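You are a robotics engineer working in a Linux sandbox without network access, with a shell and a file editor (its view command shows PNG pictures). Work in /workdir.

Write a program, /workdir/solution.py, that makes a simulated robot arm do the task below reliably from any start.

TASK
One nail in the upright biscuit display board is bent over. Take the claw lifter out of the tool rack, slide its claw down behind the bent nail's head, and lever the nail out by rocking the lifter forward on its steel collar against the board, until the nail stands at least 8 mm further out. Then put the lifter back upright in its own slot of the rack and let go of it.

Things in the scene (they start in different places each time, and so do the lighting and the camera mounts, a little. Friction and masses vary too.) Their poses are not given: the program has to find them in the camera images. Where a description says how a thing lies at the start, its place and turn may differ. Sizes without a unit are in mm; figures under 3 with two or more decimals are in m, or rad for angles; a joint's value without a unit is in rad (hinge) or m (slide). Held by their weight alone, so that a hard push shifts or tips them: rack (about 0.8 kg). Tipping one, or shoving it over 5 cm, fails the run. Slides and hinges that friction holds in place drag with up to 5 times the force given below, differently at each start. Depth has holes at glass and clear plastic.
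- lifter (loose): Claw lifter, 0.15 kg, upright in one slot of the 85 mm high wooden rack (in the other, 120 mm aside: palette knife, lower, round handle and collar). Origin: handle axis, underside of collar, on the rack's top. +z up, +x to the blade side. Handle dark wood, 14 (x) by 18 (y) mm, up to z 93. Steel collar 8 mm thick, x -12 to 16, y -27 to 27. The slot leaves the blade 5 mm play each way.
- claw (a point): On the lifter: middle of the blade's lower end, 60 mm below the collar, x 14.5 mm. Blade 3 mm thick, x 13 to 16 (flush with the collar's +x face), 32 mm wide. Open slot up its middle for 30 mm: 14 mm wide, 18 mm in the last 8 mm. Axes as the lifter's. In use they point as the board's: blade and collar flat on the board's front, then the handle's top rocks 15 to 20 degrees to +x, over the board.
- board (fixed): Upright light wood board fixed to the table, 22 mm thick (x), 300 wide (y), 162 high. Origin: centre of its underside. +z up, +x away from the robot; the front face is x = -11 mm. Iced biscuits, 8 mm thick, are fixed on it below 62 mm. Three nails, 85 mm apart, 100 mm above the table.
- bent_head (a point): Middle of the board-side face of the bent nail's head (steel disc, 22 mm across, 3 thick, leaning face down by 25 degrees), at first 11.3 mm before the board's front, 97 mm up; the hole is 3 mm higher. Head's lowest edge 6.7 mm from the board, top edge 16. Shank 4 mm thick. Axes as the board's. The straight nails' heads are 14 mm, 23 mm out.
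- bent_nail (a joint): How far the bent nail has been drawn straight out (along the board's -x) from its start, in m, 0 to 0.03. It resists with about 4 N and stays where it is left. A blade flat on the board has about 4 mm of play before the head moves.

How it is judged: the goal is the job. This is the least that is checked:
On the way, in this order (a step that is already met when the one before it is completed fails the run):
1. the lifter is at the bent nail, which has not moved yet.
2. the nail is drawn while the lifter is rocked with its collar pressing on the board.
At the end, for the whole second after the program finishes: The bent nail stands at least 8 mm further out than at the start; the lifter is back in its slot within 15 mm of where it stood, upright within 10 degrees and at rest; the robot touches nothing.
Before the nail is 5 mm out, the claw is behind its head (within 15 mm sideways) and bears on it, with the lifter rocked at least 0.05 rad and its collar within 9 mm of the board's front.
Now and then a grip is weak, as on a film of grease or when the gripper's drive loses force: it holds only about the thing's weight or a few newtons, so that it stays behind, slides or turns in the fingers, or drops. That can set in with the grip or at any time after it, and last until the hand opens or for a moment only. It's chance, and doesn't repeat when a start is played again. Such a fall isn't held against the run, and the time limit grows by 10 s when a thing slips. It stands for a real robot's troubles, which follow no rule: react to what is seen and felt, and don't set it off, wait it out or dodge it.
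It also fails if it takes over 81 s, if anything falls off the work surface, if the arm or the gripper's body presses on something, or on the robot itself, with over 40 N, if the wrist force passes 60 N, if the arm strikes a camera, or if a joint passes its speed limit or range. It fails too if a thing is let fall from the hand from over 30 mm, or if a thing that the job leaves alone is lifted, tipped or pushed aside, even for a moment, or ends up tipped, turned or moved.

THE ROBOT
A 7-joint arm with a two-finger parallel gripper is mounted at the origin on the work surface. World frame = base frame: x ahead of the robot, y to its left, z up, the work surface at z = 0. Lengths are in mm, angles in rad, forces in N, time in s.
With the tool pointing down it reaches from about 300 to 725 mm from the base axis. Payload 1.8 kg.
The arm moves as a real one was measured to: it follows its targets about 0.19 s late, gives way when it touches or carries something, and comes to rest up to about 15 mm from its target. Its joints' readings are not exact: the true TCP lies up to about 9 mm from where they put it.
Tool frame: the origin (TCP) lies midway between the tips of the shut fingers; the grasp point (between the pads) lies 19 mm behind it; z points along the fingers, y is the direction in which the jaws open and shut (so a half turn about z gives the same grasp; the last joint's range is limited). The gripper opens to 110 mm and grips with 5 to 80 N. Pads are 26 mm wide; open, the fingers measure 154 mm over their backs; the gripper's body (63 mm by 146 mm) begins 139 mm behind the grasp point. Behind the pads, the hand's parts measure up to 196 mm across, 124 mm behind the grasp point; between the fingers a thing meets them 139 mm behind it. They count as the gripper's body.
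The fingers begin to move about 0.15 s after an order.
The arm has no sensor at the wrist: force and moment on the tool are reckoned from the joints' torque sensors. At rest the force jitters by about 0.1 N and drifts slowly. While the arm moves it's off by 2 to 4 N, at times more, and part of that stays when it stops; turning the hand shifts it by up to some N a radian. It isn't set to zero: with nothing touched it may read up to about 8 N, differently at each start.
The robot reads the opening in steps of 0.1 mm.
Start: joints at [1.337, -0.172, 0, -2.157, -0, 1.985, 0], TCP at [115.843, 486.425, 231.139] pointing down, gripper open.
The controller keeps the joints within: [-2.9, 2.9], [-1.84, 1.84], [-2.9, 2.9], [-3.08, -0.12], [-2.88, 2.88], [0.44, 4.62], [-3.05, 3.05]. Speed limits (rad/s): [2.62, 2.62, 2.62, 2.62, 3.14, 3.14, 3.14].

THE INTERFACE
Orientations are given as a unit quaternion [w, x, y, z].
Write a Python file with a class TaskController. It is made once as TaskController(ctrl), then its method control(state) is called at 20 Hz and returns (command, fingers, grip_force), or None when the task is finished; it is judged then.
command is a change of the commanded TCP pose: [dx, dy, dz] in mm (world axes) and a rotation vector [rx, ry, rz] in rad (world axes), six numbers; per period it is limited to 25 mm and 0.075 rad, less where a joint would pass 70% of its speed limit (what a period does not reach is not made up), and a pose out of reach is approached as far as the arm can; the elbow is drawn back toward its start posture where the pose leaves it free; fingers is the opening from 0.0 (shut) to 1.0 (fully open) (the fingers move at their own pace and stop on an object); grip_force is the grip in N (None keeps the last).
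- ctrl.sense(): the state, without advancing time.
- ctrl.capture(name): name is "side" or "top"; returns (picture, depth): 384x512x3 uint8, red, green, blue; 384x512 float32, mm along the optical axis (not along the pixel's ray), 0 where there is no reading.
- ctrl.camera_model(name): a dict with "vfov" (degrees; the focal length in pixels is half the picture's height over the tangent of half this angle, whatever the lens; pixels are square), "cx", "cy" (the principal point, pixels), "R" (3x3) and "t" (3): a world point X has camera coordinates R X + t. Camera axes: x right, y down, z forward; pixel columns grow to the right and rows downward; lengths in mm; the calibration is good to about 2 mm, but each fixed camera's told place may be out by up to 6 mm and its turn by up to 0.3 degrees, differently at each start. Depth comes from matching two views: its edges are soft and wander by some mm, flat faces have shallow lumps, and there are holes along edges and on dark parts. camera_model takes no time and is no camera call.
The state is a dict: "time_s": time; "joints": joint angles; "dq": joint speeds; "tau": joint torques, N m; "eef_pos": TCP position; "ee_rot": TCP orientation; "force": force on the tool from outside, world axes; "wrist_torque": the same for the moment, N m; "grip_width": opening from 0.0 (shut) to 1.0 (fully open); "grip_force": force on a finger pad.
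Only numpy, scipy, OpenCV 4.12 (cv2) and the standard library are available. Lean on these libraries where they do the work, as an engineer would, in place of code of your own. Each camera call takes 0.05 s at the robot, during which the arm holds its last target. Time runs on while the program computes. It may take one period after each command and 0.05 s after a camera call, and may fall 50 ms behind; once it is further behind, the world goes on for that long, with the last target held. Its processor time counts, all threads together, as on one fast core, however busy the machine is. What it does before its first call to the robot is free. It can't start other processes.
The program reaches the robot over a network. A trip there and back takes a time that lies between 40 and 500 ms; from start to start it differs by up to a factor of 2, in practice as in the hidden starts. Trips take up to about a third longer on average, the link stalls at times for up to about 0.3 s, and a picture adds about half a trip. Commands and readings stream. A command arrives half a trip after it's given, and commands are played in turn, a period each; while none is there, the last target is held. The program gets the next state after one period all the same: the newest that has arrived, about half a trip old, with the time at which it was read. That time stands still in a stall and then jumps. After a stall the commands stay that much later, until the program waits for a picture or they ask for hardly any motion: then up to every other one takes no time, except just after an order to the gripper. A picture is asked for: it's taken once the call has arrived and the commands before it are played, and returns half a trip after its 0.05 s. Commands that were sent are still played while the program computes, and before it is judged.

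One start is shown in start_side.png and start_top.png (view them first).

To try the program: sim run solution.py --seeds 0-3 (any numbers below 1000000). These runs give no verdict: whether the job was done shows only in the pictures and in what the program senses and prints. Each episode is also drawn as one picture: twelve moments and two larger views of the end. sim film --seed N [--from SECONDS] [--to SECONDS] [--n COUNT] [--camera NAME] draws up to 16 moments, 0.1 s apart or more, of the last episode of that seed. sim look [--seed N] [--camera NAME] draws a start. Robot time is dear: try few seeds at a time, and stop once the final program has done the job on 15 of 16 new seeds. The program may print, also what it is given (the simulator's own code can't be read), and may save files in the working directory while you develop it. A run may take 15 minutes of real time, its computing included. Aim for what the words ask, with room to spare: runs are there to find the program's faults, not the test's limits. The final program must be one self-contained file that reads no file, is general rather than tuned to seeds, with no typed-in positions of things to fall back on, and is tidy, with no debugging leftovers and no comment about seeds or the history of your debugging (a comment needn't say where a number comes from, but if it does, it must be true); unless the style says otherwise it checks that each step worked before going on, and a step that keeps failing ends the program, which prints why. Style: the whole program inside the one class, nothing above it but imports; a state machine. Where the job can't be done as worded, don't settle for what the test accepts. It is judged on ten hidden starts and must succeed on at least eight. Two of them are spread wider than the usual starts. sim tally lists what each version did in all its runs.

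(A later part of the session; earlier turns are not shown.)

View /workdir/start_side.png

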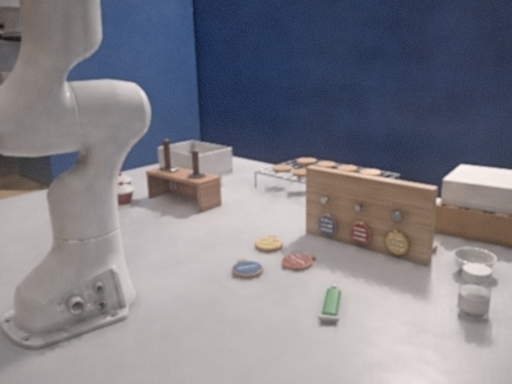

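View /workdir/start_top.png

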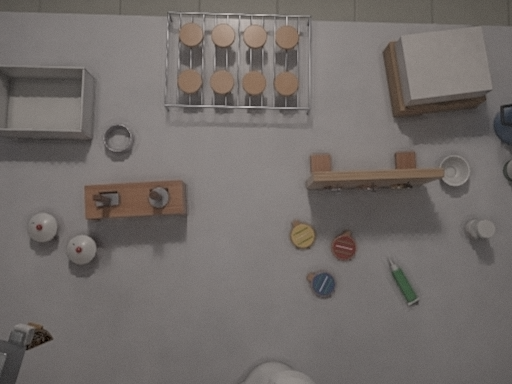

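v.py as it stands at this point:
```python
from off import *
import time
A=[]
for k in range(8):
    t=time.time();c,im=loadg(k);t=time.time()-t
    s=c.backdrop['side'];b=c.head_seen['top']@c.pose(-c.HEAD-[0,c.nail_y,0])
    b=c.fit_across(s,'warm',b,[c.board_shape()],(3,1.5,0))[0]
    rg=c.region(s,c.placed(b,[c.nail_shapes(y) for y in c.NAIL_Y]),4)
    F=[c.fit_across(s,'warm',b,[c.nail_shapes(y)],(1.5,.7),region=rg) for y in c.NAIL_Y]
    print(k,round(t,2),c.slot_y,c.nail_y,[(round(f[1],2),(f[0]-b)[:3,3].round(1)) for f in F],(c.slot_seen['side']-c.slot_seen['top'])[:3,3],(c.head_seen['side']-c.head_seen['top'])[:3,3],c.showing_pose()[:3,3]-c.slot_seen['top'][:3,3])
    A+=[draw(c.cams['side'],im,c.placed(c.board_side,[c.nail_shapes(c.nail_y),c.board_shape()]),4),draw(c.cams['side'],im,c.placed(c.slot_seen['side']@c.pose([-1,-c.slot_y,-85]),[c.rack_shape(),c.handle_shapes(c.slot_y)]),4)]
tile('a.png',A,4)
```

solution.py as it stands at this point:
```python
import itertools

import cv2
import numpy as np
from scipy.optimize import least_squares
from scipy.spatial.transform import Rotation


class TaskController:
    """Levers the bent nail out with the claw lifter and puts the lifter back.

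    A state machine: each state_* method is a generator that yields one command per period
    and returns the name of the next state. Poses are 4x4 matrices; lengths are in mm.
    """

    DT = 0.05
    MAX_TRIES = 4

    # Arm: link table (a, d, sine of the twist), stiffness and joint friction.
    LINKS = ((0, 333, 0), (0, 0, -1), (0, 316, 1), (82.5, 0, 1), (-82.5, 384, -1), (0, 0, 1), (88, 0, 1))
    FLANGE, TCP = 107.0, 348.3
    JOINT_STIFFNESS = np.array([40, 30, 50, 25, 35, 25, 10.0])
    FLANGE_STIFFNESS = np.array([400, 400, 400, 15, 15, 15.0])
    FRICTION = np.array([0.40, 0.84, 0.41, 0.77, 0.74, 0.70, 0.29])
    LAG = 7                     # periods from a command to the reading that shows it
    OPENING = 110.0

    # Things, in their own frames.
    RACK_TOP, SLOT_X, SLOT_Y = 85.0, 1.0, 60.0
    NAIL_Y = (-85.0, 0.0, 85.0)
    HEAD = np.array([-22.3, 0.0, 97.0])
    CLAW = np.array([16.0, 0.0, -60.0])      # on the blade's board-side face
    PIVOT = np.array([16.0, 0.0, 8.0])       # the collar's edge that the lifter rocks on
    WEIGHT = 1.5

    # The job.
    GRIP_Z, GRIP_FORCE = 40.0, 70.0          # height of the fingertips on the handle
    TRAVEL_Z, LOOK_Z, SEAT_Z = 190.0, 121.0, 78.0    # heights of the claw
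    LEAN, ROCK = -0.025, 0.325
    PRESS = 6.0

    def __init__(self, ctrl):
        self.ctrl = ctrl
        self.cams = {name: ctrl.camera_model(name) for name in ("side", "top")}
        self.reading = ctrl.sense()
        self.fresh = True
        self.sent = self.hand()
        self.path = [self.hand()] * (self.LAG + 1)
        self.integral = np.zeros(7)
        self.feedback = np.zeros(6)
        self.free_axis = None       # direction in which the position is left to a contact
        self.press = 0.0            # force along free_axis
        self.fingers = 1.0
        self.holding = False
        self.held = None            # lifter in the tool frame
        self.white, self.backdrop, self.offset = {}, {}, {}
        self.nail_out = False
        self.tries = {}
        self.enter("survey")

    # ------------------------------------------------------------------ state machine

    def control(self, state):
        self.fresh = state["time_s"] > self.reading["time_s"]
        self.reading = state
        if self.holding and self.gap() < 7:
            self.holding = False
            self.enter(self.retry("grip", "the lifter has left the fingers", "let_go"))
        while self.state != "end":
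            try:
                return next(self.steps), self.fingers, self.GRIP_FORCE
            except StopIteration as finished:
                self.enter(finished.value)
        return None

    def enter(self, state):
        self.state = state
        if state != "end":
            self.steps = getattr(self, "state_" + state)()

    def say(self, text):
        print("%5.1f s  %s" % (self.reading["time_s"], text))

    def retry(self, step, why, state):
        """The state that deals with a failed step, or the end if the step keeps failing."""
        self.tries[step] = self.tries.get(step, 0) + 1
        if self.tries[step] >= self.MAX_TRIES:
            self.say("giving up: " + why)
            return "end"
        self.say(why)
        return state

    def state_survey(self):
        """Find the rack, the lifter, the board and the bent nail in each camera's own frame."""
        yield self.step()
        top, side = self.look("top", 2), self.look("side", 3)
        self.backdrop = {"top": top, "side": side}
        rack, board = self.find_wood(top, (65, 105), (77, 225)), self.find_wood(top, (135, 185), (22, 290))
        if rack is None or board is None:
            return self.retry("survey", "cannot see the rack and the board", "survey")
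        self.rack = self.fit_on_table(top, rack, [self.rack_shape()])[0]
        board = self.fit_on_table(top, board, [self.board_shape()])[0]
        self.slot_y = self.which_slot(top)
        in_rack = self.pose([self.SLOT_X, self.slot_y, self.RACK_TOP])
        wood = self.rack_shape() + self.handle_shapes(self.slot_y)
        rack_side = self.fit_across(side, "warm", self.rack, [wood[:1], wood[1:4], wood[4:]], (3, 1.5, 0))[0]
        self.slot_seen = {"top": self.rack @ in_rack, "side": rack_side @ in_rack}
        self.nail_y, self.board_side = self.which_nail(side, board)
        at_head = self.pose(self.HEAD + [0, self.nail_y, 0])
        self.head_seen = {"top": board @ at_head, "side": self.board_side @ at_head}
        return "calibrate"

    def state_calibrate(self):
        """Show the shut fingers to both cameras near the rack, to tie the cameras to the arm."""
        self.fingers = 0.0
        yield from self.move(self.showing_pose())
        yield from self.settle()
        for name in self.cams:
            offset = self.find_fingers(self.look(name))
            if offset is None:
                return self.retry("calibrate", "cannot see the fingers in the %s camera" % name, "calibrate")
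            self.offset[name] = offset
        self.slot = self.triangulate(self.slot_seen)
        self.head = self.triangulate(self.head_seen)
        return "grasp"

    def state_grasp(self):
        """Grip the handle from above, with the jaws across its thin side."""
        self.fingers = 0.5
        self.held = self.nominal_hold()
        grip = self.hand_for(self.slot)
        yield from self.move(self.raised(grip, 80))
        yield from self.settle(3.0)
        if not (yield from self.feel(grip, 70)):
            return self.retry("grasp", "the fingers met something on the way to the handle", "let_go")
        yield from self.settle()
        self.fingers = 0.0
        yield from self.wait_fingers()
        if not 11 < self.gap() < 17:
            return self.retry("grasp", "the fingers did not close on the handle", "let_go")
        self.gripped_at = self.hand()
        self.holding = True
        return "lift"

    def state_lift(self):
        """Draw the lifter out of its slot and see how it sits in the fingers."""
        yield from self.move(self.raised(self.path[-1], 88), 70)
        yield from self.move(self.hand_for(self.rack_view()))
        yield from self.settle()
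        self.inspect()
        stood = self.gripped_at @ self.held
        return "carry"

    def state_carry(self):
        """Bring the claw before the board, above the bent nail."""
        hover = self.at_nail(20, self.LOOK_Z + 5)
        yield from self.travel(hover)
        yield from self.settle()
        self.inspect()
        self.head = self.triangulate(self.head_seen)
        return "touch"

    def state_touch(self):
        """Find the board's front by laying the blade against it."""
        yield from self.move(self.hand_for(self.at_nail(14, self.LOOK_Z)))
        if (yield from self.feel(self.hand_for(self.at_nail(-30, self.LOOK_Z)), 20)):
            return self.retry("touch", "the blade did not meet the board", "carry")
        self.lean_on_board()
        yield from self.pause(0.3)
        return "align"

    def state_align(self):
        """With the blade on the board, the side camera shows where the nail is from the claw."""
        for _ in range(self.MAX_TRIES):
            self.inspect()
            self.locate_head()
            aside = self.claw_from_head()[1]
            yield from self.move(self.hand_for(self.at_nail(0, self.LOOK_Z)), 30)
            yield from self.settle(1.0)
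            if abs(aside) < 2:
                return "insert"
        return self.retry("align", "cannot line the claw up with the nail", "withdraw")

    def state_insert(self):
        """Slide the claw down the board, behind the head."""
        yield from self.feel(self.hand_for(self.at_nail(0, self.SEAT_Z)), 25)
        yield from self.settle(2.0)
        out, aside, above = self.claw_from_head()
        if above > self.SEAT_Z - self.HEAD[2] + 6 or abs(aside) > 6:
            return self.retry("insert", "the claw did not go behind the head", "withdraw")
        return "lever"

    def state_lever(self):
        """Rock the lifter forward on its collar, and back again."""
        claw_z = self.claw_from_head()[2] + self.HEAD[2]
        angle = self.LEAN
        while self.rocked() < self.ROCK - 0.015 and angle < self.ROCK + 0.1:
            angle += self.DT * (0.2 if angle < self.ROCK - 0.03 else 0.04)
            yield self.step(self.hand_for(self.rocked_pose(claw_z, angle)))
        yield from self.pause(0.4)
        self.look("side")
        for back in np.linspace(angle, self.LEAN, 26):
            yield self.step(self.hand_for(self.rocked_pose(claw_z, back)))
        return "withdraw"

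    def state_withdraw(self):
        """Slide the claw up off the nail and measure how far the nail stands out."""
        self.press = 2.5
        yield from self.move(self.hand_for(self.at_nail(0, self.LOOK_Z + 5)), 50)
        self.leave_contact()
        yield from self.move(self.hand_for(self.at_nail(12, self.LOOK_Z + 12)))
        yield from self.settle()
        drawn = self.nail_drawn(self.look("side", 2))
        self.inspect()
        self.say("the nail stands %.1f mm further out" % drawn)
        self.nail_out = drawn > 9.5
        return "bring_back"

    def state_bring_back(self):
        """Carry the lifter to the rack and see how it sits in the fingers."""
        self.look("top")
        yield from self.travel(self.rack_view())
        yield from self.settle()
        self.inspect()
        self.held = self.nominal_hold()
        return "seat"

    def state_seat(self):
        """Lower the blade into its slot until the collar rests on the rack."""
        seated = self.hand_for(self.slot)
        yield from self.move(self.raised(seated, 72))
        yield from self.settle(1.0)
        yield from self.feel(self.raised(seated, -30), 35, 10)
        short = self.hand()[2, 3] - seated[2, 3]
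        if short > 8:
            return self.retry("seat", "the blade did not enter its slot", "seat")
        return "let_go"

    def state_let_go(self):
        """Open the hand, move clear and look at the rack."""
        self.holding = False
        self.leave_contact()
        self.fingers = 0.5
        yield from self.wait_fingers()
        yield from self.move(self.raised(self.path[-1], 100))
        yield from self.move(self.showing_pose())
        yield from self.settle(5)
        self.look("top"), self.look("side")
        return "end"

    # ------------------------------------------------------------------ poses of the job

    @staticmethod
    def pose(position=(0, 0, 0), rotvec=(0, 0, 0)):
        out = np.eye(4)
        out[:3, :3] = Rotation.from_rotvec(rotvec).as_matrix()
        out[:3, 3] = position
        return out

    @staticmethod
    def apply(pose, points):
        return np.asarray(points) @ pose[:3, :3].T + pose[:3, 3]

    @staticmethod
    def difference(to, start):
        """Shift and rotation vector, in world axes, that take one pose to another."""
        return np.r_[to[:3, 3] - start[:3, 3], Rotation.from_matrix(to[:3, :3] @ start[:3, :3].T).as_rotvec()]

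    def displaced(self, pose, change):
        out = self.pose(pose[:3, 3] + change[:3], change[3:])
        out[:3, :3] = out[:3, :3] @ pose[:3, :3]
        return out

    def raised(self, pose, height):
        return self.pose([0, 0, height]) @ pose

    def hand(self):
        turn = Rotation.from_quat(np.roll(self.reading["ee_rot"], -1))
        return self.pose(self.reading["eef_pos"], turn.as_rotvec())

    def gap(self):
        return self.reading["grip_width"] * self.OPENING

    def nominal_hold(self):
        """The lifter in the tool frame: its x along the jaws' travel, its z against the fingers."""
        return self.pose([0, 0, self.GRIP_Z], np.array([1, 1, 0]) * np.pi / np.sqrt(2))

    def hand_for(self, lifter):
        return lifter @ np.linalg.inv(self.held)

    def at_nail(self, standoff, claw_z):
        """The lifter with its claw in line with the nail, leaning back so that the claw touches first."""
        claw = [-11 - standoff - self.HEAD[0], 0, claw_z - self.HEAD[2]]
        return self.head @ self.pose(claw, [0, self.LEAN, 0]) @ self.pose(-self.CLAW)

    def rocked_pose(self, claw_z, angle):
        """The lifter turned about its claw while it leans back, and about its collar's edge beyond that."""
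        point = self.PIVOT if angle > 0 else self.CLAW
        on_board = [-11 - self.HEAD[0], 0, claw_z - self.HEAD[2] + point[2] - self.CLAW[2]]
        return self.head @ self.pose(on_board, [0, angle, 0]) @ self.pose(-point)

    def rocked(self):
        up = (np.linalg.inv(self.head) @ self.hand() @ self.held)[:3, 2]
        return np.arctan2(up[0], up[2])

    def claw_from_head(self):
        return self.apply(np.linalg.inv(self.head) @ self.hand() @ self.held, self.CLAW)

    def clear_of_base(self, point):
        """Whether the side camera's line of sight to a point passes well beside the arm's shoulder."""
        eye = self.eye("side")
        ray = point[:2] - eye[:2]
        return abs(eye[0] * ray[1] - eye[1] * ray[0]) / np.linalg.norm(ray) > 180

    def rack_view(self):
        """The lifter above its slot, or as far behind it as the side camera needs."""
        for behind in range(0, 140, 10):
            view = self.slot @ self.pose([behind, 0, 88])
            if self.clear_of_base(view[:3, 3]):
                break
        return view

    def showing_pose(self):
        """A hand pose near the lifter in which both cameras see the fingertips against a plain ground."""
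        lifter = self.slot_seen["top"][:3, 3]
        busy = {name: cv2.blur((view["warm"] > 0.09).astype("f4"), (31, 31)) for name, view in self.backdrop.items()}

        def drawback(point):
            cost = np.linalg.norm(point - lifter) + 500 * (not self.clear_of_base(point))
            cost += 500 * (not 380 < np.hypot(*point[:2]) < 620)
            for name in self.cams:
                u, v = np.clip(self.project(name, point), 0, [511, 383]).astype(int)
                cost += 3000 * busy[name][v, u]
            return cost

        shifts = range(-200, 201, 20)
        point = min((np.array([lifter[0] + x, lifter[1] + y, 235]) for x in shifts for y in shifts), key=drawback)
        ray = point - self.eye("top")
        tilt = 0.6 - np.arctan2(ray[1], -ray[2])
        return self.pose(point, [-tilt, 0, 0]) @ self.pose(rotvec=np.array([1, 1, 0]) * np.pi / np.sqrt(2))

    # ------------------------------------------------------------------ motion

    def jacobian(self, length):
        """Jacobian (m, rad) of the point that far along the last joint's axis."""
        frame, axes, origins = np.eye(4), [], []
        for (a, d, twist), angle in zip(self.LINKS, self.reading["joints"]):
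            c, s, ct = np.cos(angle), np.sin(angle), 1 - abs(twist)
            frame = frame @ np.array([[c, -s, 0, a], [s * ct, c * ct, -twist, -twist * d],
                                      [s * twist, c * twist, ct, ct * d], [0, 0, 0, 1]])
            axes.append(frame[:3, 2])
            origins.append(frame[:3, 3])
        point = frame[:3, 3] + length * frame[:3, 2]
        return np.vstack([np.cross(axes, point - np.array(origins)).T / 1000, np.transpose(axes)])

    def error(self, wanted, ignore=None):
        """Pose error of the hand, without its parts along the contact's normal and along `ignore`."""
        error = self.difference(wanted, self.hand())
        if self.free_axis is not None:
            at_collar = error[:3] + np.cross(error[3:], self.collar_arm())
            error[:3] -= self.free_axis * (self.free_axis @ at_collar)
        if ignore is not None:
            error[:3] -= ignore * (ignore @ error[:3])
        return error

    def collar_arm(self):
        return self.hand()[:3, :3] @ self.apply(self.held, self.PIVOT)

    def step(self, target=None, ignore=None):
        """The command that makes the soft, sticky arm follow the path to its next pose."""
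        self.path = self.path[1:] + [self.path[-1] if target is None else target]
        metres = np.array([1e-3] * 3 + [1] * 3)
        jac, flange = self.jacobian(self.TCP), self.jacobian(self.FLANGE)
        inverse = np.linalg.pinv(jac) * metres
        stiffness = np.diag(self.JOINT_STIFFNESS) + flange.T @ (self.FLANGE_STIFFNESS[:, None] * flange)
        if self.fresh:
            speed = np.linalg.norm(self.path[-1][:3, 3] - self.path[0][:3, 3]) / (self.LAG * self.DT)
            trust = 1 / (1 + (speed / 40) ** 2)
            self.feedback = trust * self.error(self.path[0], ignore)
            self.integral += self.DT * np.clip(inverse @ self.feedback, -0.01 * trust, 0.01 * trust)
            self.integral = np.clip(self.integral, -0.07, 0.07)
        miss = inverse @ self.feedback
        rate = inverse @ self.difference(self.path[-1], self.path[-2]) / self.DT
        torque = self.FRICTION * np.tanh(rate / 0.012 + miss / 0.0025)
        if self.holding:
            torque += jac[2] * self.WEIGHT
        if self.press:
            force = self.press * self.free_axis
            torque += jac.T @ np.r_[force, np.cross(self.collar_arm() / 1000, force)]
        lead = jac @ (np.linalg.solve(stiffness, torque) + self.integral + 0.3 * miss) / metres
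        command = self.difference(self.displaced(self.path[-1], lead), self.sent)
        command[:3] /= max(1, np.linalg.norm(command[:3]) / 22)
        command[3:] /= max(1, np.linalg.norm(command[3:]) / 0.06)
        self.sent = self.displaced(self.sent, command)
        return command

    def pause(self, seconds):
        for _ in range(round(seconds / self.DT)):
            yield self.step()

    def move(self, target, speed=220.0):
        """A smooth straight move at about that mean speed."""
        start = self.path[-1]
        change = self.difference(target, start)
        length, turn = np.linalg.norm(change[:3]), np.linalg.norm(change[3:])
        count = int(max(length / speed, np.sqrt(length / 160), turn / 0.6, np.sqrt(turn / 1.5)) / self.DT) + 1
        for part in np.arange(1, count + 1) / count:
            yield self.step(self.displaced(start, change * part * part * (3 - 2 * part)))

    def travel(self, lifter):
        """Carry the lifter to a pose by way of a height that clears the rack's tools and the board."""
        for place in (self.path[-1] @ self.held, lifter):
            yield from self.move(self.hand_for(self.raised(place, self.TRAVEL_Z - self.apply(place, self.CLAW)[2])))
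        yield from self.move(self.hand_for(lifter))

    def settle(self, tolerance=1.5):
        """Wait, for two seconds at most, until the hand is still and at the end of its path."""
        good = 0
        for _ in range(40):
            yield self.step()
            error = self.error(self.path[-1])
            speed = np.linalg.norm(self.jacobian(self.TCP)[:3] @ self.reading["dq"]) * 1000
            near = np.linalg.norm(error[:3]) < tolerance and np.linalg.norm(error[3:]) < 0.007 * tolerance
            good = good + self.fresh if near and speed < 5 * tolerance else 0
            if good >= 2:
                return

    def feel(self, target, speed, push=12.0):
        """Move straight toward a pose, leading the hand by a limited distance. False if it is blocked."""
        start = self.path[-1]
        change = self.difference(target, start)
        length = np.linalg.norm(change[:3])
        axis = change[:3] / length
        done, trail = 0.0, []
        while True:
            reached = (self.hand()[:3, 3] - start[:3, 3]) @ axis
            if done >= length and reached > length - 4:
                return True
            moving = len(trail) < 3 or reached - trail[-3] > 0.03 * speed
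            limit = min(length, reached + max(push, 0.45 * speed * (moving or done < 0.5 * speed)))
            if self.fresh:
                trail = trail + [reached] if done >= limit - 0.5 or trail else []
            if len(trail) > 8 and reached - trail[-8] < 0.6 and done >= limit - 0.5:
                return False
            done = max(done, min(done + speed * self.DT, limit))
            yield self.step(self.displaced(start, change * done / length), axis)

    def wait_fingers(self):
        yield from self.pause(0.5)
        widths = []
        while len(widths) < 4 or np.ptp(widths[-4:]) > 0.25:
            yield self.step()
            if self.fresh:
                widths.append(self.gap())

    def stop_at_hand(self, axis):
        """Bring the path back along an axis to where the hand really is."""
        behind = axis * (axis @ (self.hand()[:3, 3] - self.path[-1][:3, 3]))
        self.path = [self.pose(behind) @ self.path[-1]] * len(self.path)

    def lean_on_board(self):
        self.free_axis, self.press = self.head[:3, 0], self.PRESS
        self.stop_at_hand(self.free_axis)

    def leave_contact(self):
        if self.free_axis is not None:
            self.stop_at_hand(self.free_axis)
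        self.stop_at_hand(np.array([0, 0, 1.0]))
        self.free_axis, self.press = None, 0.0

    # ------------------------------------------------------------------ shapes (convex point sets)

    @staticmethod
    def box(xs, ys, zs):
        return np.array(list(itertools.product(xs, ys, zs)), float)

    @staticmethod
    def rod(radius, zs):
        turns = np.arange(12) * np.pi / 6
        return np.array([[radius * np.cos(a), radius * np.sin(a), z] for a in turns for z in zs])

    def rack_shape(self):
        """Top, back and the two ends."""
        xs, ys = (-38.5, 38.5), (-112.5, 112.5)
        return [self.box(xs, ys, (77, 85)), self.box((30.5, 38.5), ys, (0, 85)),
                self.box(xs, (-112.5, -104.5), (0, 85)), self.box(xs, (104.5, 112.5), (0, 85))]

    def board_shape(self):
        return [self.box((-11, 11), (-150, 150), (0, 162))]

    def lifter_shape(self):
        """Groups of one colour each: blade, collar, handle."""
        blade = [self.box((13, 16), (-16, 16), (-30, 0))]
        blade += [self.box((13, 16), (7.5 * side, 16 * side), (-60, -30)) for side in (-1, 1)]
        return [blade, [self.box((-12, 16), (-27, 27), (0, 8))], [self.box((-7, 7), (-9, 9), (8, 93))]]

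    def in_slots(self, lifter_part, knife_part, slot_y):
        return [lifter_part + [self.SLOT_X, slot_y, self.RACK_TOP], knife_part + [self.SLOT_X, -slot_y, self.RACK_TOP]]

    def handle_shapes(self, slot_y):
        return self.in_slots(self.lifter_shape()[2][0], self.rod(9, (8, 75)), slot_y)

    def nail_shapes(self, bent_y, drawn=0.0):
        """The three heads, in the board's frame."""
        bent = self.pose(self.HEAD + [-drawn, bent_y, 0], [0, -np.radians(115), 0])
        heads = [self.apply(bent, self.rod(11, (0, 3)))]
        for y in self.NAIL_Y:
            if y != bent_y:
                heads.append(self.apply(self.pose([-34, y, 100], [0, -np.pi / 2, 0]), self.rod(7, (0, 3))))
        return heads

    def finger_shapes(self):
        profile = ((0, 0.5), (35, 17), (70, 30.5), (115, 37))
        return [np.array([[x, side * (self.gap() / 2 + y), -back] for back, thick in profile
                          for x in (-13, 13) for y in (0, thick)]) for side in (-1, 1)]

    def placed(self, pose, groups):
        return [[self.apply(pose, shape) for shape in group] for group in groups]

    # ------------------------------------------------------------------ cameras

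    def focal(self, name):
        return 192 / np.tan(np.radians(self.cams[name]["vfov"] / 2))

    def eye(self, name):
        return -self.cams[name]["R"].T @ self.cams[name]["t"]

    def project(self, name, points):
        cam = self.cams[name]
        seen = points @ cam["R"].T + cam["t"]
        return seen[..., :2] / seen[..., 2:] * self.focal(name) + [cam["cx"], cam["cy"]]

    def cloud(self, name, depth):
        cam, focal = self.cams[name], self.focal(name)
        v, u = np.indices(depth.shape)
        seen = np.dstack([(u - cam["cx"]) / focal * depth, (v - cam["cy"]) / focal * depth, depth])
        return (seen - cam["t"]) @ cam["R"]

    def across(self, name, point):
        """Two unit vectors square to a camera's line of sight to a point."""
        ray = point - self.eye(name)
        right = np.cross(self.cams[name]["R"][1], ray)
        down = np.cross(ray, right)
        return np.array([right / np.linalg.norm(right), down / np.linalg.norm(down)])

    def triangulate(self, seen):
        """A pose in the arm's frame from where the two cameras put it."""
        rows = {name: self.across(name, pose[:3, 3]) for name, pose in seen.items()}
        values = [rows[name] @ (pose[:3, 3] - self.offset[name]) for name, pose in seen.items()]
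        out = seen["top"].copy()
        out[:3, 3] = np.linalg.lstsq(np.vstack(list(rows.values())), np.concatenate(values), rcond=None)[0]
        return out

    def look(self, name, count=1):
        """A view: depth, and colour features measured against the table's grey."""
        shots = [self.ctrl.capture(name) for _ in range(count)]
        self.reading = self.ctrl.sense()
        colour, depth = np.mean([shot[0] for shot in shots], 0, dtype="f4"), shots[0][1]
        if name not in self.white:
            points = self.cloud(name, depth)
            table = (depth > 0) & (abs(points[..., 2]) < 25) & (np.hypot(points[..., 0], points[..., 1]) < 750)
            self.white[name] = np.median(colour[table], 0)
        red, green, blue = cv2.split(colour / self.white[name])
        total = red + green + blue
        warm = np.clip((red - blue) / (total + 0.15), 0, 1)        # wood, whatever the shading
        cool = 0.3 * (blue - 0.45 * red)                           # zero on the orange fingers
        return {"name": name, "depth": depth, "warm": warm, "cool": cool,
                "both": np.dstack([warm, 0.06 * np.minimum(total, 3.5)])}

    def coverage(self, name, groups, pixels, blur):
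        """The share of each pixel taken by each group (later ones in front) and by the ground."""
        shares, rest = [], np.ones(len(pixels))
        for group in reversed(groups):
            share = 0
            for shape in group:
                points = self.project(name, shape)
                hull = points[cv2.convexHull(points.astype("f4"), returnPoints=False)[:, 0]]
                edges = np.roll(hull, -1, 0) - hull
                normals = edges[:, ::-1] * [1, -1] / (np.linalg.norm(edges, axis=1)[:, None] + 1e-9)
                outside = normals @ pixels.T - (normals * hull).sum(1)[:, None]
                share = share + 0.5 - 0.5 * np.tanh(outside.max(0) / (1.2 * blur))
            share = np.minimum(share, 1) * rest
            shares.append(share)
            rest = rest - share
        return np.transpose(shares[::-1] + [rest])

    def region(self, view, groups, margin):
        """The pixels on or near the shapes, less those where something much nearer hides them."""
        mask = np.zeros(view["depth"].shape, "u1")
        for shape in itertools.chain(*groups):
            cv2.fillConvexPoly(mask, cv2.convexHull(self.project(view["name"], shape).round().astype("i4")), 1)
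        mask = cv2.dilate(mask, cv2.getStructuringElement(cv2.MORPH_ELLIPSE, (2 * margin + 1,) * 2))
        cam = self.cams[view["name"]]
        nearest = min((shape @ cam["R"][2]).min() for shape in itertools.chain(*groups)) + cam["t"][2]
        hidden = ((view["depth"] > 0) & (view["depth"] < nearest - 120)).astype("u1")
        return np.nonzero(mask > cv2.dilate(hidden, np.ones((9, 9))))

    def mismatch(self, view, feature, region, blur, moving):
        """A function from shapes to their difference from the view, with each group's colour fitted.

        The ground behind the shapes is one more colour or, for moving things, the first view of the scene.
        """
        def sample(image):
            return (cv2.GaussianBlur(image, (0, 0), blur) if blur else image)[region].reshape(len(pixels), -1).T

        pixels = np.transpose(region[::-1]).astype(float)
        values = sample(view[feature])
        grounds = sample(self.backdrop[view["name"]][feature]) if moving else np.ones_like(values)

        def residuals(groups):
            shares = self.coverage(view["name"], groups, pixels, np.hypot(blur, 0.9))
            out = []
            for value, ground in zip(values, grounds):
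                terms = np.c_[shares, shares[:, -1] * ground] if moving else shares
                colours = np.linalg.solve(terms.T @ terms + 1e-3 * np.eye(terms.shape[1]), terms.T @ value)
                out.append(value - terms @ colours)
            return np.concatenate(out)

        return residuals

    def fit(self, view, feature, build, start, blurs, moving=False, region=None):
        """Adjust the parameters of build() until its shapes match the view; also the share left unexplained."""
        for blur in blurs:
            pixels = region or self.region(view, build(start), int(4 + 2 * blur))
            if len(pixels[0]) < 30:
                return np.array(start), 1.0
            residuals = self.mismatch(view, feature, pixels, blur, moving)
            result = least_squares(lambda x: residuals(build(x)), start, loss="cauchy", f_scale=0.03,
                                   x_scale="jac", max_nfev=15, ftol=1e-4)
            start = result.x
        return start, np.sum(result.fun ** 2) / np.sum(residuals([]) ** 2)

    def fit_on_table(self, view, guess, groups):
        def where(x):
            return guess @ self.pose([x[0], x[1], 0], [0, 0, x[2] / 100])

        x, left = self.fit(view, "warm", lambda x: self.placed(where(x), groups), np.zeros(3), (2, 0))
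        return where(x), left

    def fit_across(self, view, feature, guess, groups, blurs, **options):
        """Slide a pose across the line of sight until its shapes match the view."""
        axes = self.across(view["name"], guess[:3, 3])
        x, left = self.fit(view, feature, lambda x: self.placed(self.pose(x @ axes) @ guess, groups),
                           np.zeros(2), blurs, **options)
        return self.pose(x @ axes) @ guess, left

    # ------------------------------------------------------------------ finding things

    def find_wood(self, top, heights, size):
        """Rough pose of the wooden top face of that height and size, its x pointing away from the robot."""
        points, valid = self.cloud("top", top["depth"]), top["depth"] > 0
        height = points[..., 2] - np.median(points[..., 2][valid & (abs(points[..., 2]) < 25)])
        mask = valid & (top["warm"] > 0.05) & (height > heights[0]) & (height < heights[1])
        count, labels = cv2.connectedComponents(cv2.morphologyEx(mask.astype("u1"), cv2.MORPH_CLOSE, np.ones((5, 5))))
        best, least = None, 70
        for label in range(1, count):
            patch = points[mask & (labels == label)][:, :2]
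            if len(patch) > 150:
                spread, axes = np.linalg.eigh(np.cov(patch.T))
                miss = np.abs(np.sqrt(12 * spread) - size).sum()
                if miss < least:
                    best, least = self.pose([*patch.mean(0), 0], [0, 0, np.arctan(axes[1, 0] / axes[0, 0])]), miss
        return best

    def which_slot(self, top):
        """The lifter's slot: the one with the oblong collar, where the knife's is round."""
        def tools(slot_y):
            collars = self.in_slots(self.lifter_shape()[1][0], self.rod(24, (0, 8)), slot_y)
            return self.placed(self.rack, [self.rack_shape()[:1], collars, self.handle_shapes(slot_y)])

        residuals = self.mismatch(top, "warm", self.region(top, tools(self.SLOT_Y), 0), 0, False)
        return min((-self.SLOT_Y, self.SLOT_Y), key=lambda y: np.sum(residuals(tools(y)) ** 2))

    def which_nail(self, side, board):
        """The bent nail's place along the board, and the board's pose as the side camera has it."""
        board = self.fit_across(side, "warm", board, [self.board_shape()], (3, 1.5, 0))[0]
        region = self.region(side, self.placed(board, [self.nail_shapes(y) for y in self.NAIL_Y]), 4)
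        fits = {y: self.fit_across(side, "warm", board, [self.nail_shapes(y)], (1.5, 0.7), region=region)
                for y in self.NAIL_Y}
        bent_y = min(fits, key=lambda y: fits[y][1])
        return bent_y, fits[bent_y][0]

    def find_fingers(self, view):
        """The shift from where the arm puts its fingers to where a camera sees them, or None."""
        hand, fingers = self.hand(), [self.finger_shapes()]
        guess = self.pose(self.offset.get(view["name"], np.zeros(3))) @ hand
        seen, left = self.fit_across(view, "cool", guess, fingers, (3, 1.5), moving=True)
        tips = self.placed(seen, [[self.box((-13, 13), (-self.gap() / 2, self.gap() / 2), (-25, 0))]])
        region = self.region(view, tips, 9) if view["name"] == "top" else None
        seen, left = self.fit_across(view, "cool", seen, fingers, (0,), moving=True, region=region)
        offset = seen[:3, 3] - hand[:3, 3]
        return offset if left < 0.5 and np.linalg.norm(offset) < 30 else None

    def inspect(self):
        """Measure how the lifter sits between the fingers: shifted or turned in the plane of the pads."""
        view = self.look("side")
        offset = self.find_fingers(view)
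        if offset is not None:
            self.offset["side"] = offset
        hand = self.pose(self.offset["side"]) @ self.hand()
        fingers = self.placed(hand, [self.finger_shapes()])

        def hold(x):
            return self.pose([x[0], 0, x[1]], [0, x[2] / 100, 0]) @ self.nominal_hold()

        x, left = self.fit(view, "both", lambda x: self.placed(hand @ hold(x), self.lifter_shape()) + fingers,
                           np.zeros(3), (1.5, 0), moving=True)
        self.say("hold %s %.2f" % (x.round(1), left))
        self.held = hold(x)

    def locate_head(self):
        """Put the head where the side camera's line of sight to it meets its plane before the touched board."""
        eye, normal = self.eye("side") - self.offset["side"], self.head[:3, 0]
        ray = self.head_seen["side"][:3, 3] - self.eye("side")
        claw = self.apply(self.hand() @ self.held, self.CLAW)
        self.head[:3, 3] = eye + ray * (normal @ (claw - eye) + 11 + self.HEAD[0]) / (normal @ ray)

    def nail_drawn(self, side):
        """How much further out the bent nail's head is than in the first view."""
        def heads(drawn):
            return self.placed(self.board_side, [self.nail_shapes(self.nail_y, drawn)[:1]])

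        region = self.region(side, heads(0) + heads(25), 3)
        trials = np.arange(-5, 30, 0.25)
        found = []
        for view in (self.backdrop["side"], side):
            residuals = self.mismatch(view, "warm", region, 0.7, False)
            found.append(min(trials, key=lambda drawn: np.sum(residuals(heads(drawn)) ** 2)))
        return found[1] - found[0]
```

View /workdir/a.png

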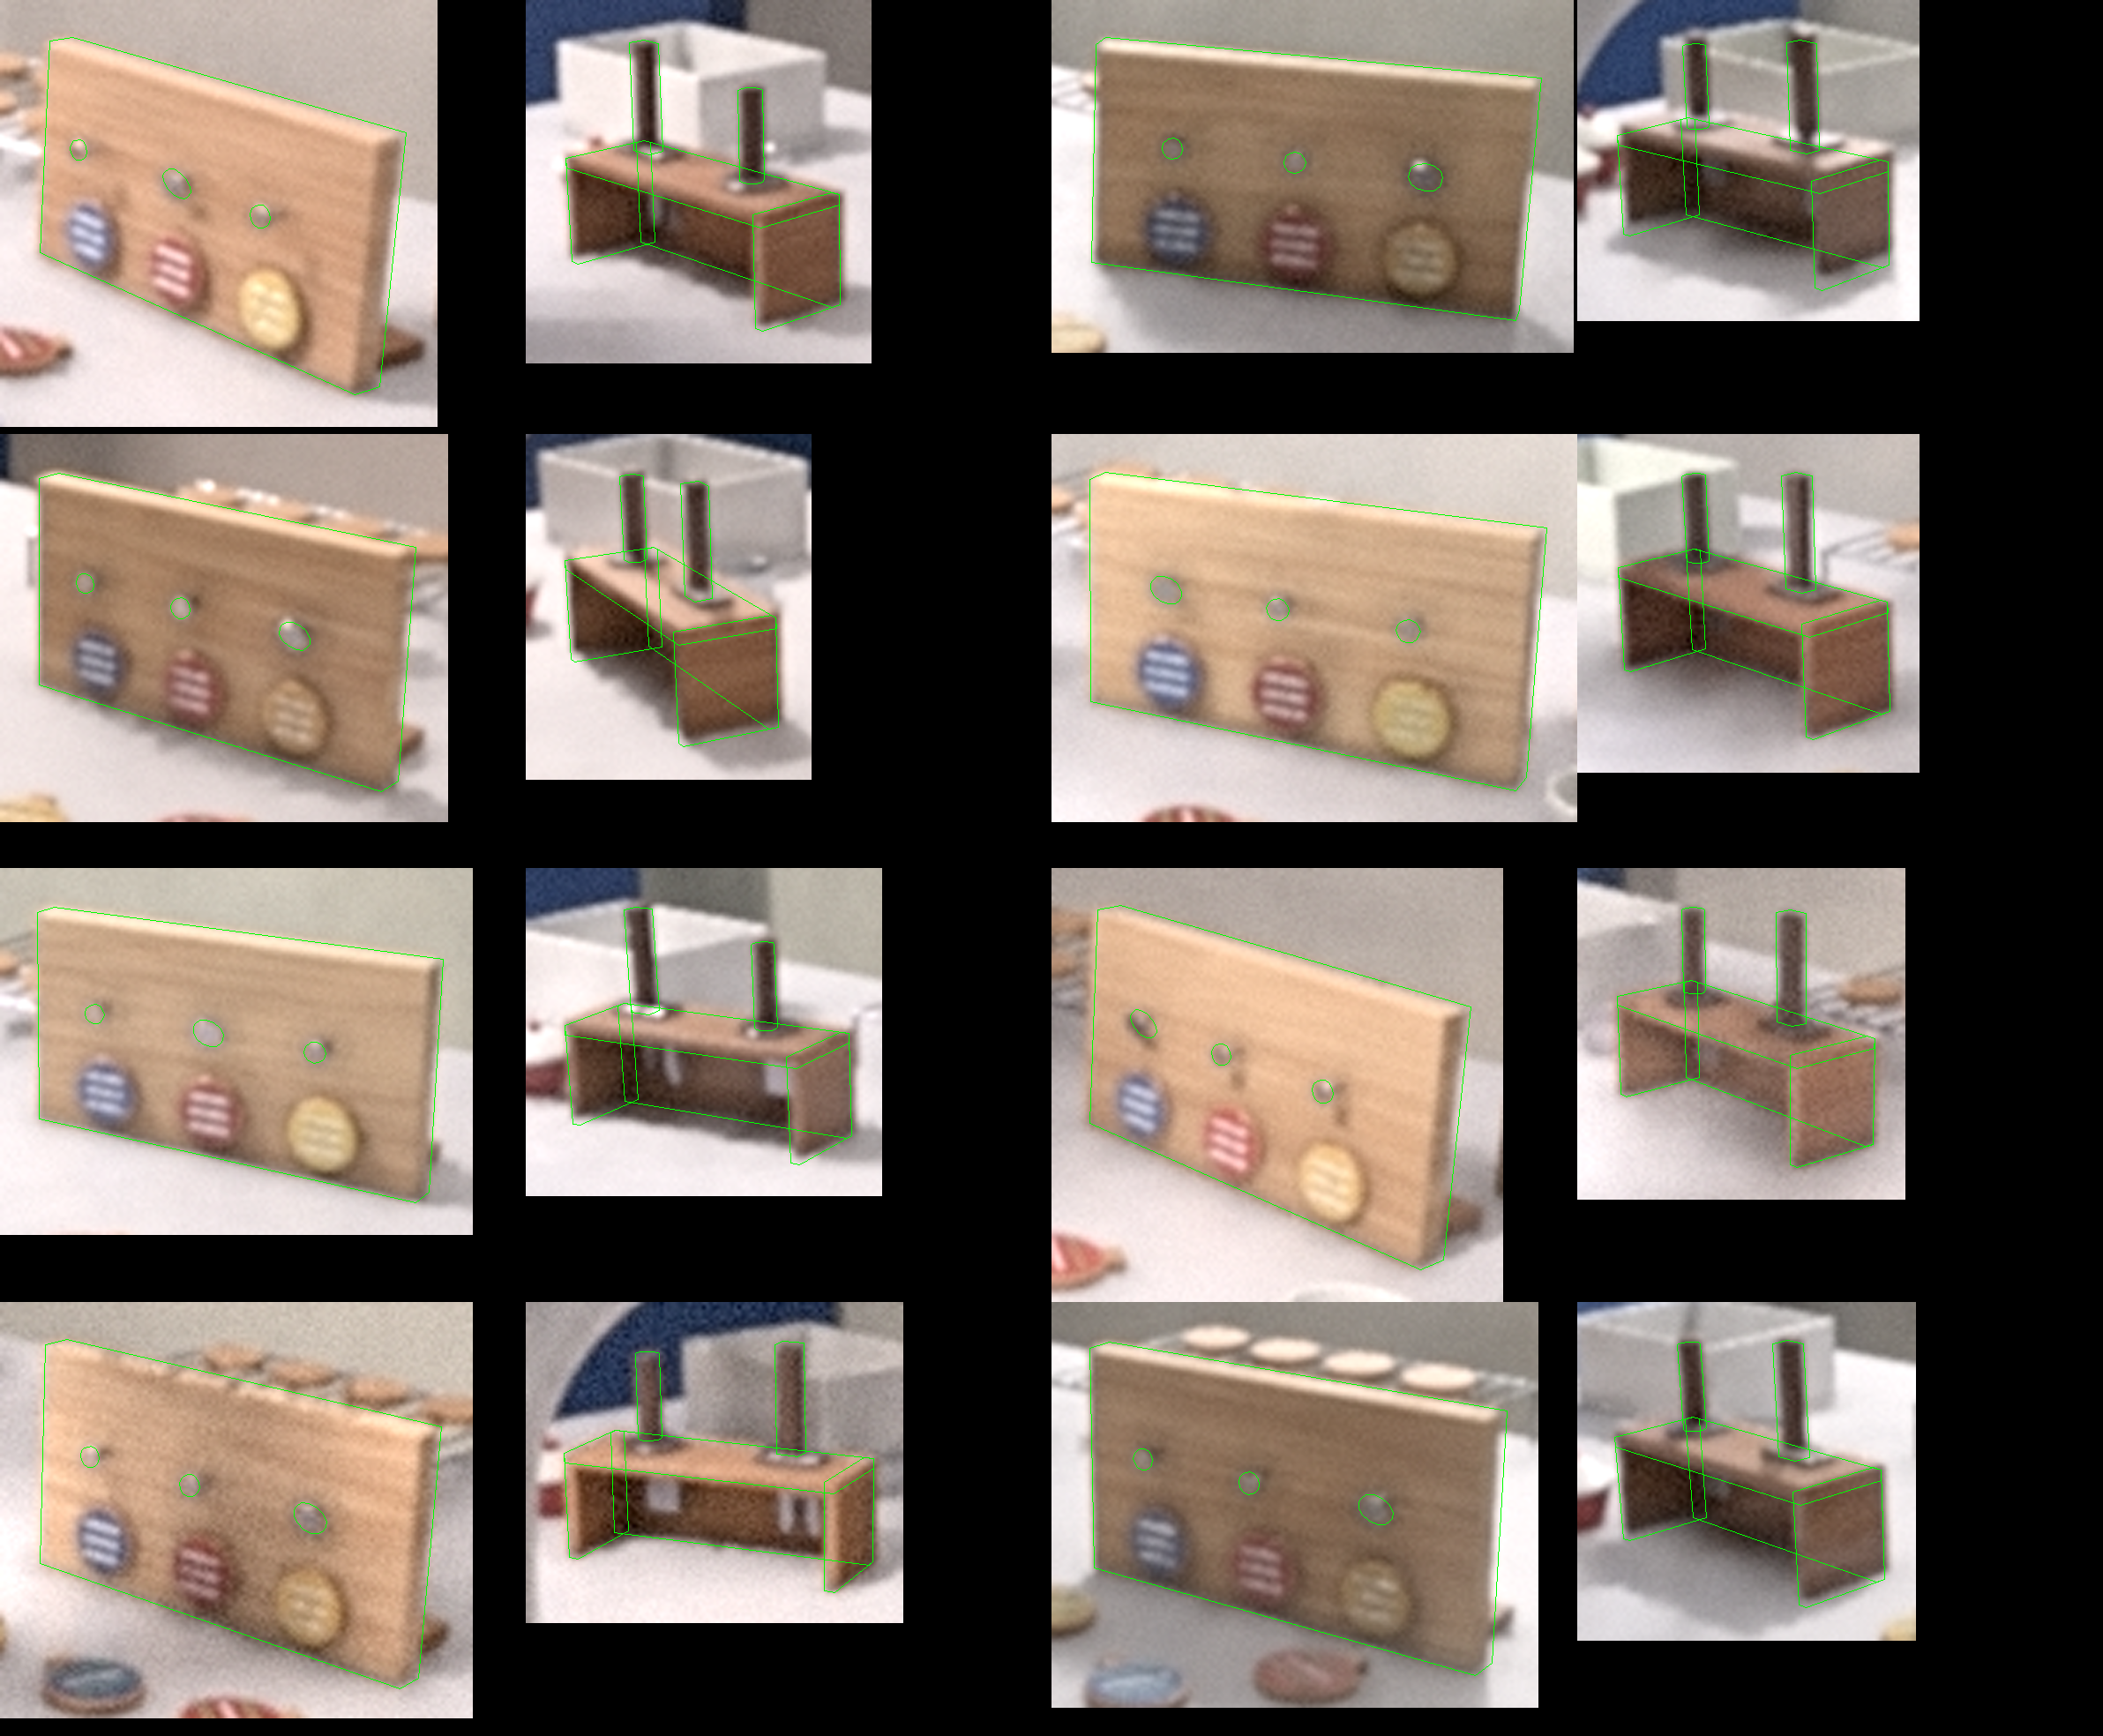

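```bash
cd /workdir; python3 - <<'E'
s=open('solution.py').read()
s=s.replace('''        rack_side = self.fit_across(side, "warm", self.rack, [wood[:1], wood[1:4], wood[4:]], (3, 1.5, 0))[0]
''','''        rack_side = self.fit_across(side, "warm", self.rack, [wood], (3, 1.5))[0]
        rack_side = self.fit_across(side, "both", rack_side, self.stocked_rack(self.slot_y), (1, 0))[0]
''')
s=s.replace("wood = self.rack_shape() + self.handle_shapes(self.slot_y)","wood = self.rack_shape() + self.stocked_rack(self.slot_y)[-1]")
a=s.index("    def in_slots");b=s.index("    def nail_shapes")
s=s[:a]+'''    def stocked_rack(self, slot_y):
        """Groups: the rack's walls, its top, the two tools' collars and their handles."""
        lifter, knife = ([self.SLOT_X, y, self.RACK_TOP] for y in (slot_y, -slot_y))
        _, (collar,), (handle,) = self.lifter_shape()
        return [self.rack_shape()[1:], self.rack_shape()[:1], [collar + lifter, self.rod(24, (0, 8)) + knife],
                [handle + lifter, self.rod(9, (8, 75)) + knife]]

'''+s[b:]
a=s.index("        def tools(slot_y)");b=s.index("        residuals = self.mismatch(top")
s=s[:a]+'''        def tools(slot_y):
            return self.placed(self.rack, self.stocked_rack(slot_y)[1:])

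'''+s[b:]
a=s.index("    def nail_shapes");b=s.index("    def finger_shapes")
s=s[:a]+'''    def nail_shapes(self, bent_y, drawn=0.0):
        """Head and shank of each nail, the bent one first, in the board's frame."""
        bent = self.pose(self.HEAD + [-drawn, bent_y, 0], [0, -np.radians(115), 0])
        shapes = [self.apply(bent, self.rod(11, (0, 3))), self.box((-21 - drawn, -11), (-1.5, 1.5), (98, 101))]
        shapes[1] += [0, bent_y, 0]
        for y in self.NAIL_Y:
            if y != bent_y:
                straight = self.pose([-34, y, 100], [0, -np.pi / 2, 0])
                shapes += [self.apply(straight, self.rod(7, (0, 3))), self.apply(straight, self.rod(1.7, (-23, 0)))]
        return shapes

'''+s[b:]
s=s.replace("self.nail_shapes(self.nail_y, drawn)[:1]","self.nail_shapes(self.nail_y, drawn)[:2]")
open('solution.py','w').write(s)
E
sed -i 's/\[c.rack_shape(),c.handle_shapes(c.slot_y)\]/c.stocked_rack(c.slot_y)/' v.py; export OMP_NUM_THREADS=1; python3 v.py | sed 's/np.float64//g;s/array//g'
cat > go.sh <<'E'
cat solution.py devtail.py > dev.py; sim run dev.py --seeds $1
E
sh go.sh 0
```

```text
0 0.25 60.0 0.0 [((0.7), ([ 0.1, -0.1, -0. ])), ((0.29), ([ 0.8, -1.3,  0. ])), ((0.65), ([ 0.9, -1.6, -0.2]))] [-4.16  0.52 -6.62] [-2.44  0.4  -4.93] [ 60.   0. 150.]
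1 0.22 -60.0 -85.0 [((0.15), ([-0. , -0.4, -0.6])), ((0.35), ([ 0.1, -0.8, -1. ])), ((0.39), ([ 0.1, -0.7, -0.7]))] [ -5.74  -1.35 -14.56] [-2.44  2.91 -1.25] [ 60.   0. 150.]
2 0.23 -60.0 -85.0 [((0.2), ([-2.1,  0.7, -3.3])), ((0.59), ([-2.5,  1.3, -3. ])), ((0.56), ([-2.2,  1. , -2.9]))] [-4.31  5.4   4.07] [-2.34  5.02  2.85] [ 80.   0. 150.]
3 0.22 -60.0 85.0 [((0.39), ([ 0.4, -1.6, -1.2])), ((0.41), ([ 0.3, -1.5, -1.4])), ((0.13), ([ 0.3, -1.7, -1.6]))] [  7.43 -11.    -8.52] [  4.8  -11.99  -5.68] [ 60.   0. 150.]
4 0.21 60.0 0.0 [((0.53), ([-0.7, -0.1, -1.7])), ((0.19), ([-0.5, -0.7, -2.1])), ((0.56), ([-0.6, -0.4, -2. ]))] [-2.21  1.43 -1.19] [-0.59  2.74  2.48] [ 60. -60. 150.]
5 0.21 -60.0 85.0 [((0.58), ([-0.5,  0.5, -0.4])), ((0.6), ([ 0.3, -1. , -0.6])), ((0.32), ([ 1.2, -2.1, -0.2]))] [-0.58 -0.64 -2.48] [ 1.2  -2.93 -1.32] [ 60. -20. 150.]
6 0.21 -60.0 -85.0 [((0.21), ([-1.2,  0.6, -1.5])), ((0.57), ([-1.6,  1.1, -1.3])), ((0.56), ([-1. ,  0.4, -1.3]))] [0.99 1.47 5.25] [-1.    4.31  4.54] [ 60.  20. 150.]
7 0.24 -60.0 -85.0 [((0.16), ([ 0.5, -3.5, -4. ])), ((0.58), ([ 0.3, -3.4, -4.3])), ((0.53), ([ 0.6, -3.6, -4. ]))] [-5.74  4.66 -0.44] [-2.16  4.01  1.29] [ 60.   0. 150.]
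seed 0: ran (51.26 s, 0.77 s of it while the program computed)
  peaks (forces smoothed over 0.04 s; joint_speed as a share of its limit): {'wrist_N': 8.95, 'joint_speed': 0.41}
  printed:
    id 4189
     12.9 s  hold [  3.8 -16.2   5.1] 0.29
     17.6 s  hold [ 0.6 -6.3  3.9] 0.24
     20.1 s  hold [ 0.8 -7.6  3.8] 0.21
     35.2 s  hold [ 1.2 -7.2  2.9] 0.20
     35.2 s  the nail stands 13.8 mm further out
     40.5 s  hold [ 8.3 -4.7 -3.1] 0.23
    survey@0.0 calibrate@1.0 grasp@5.6 lift@9.9 carry@12.9 touch@17.6 align@19.9 insert@22.3 lever@26.7 withdraw@31.0 bring_back@35.2 seat@40.5 let_go@45.9 end@49.8
seed 0 drawn, picture: /workdir/pics/film_10_0.png
1 run
```

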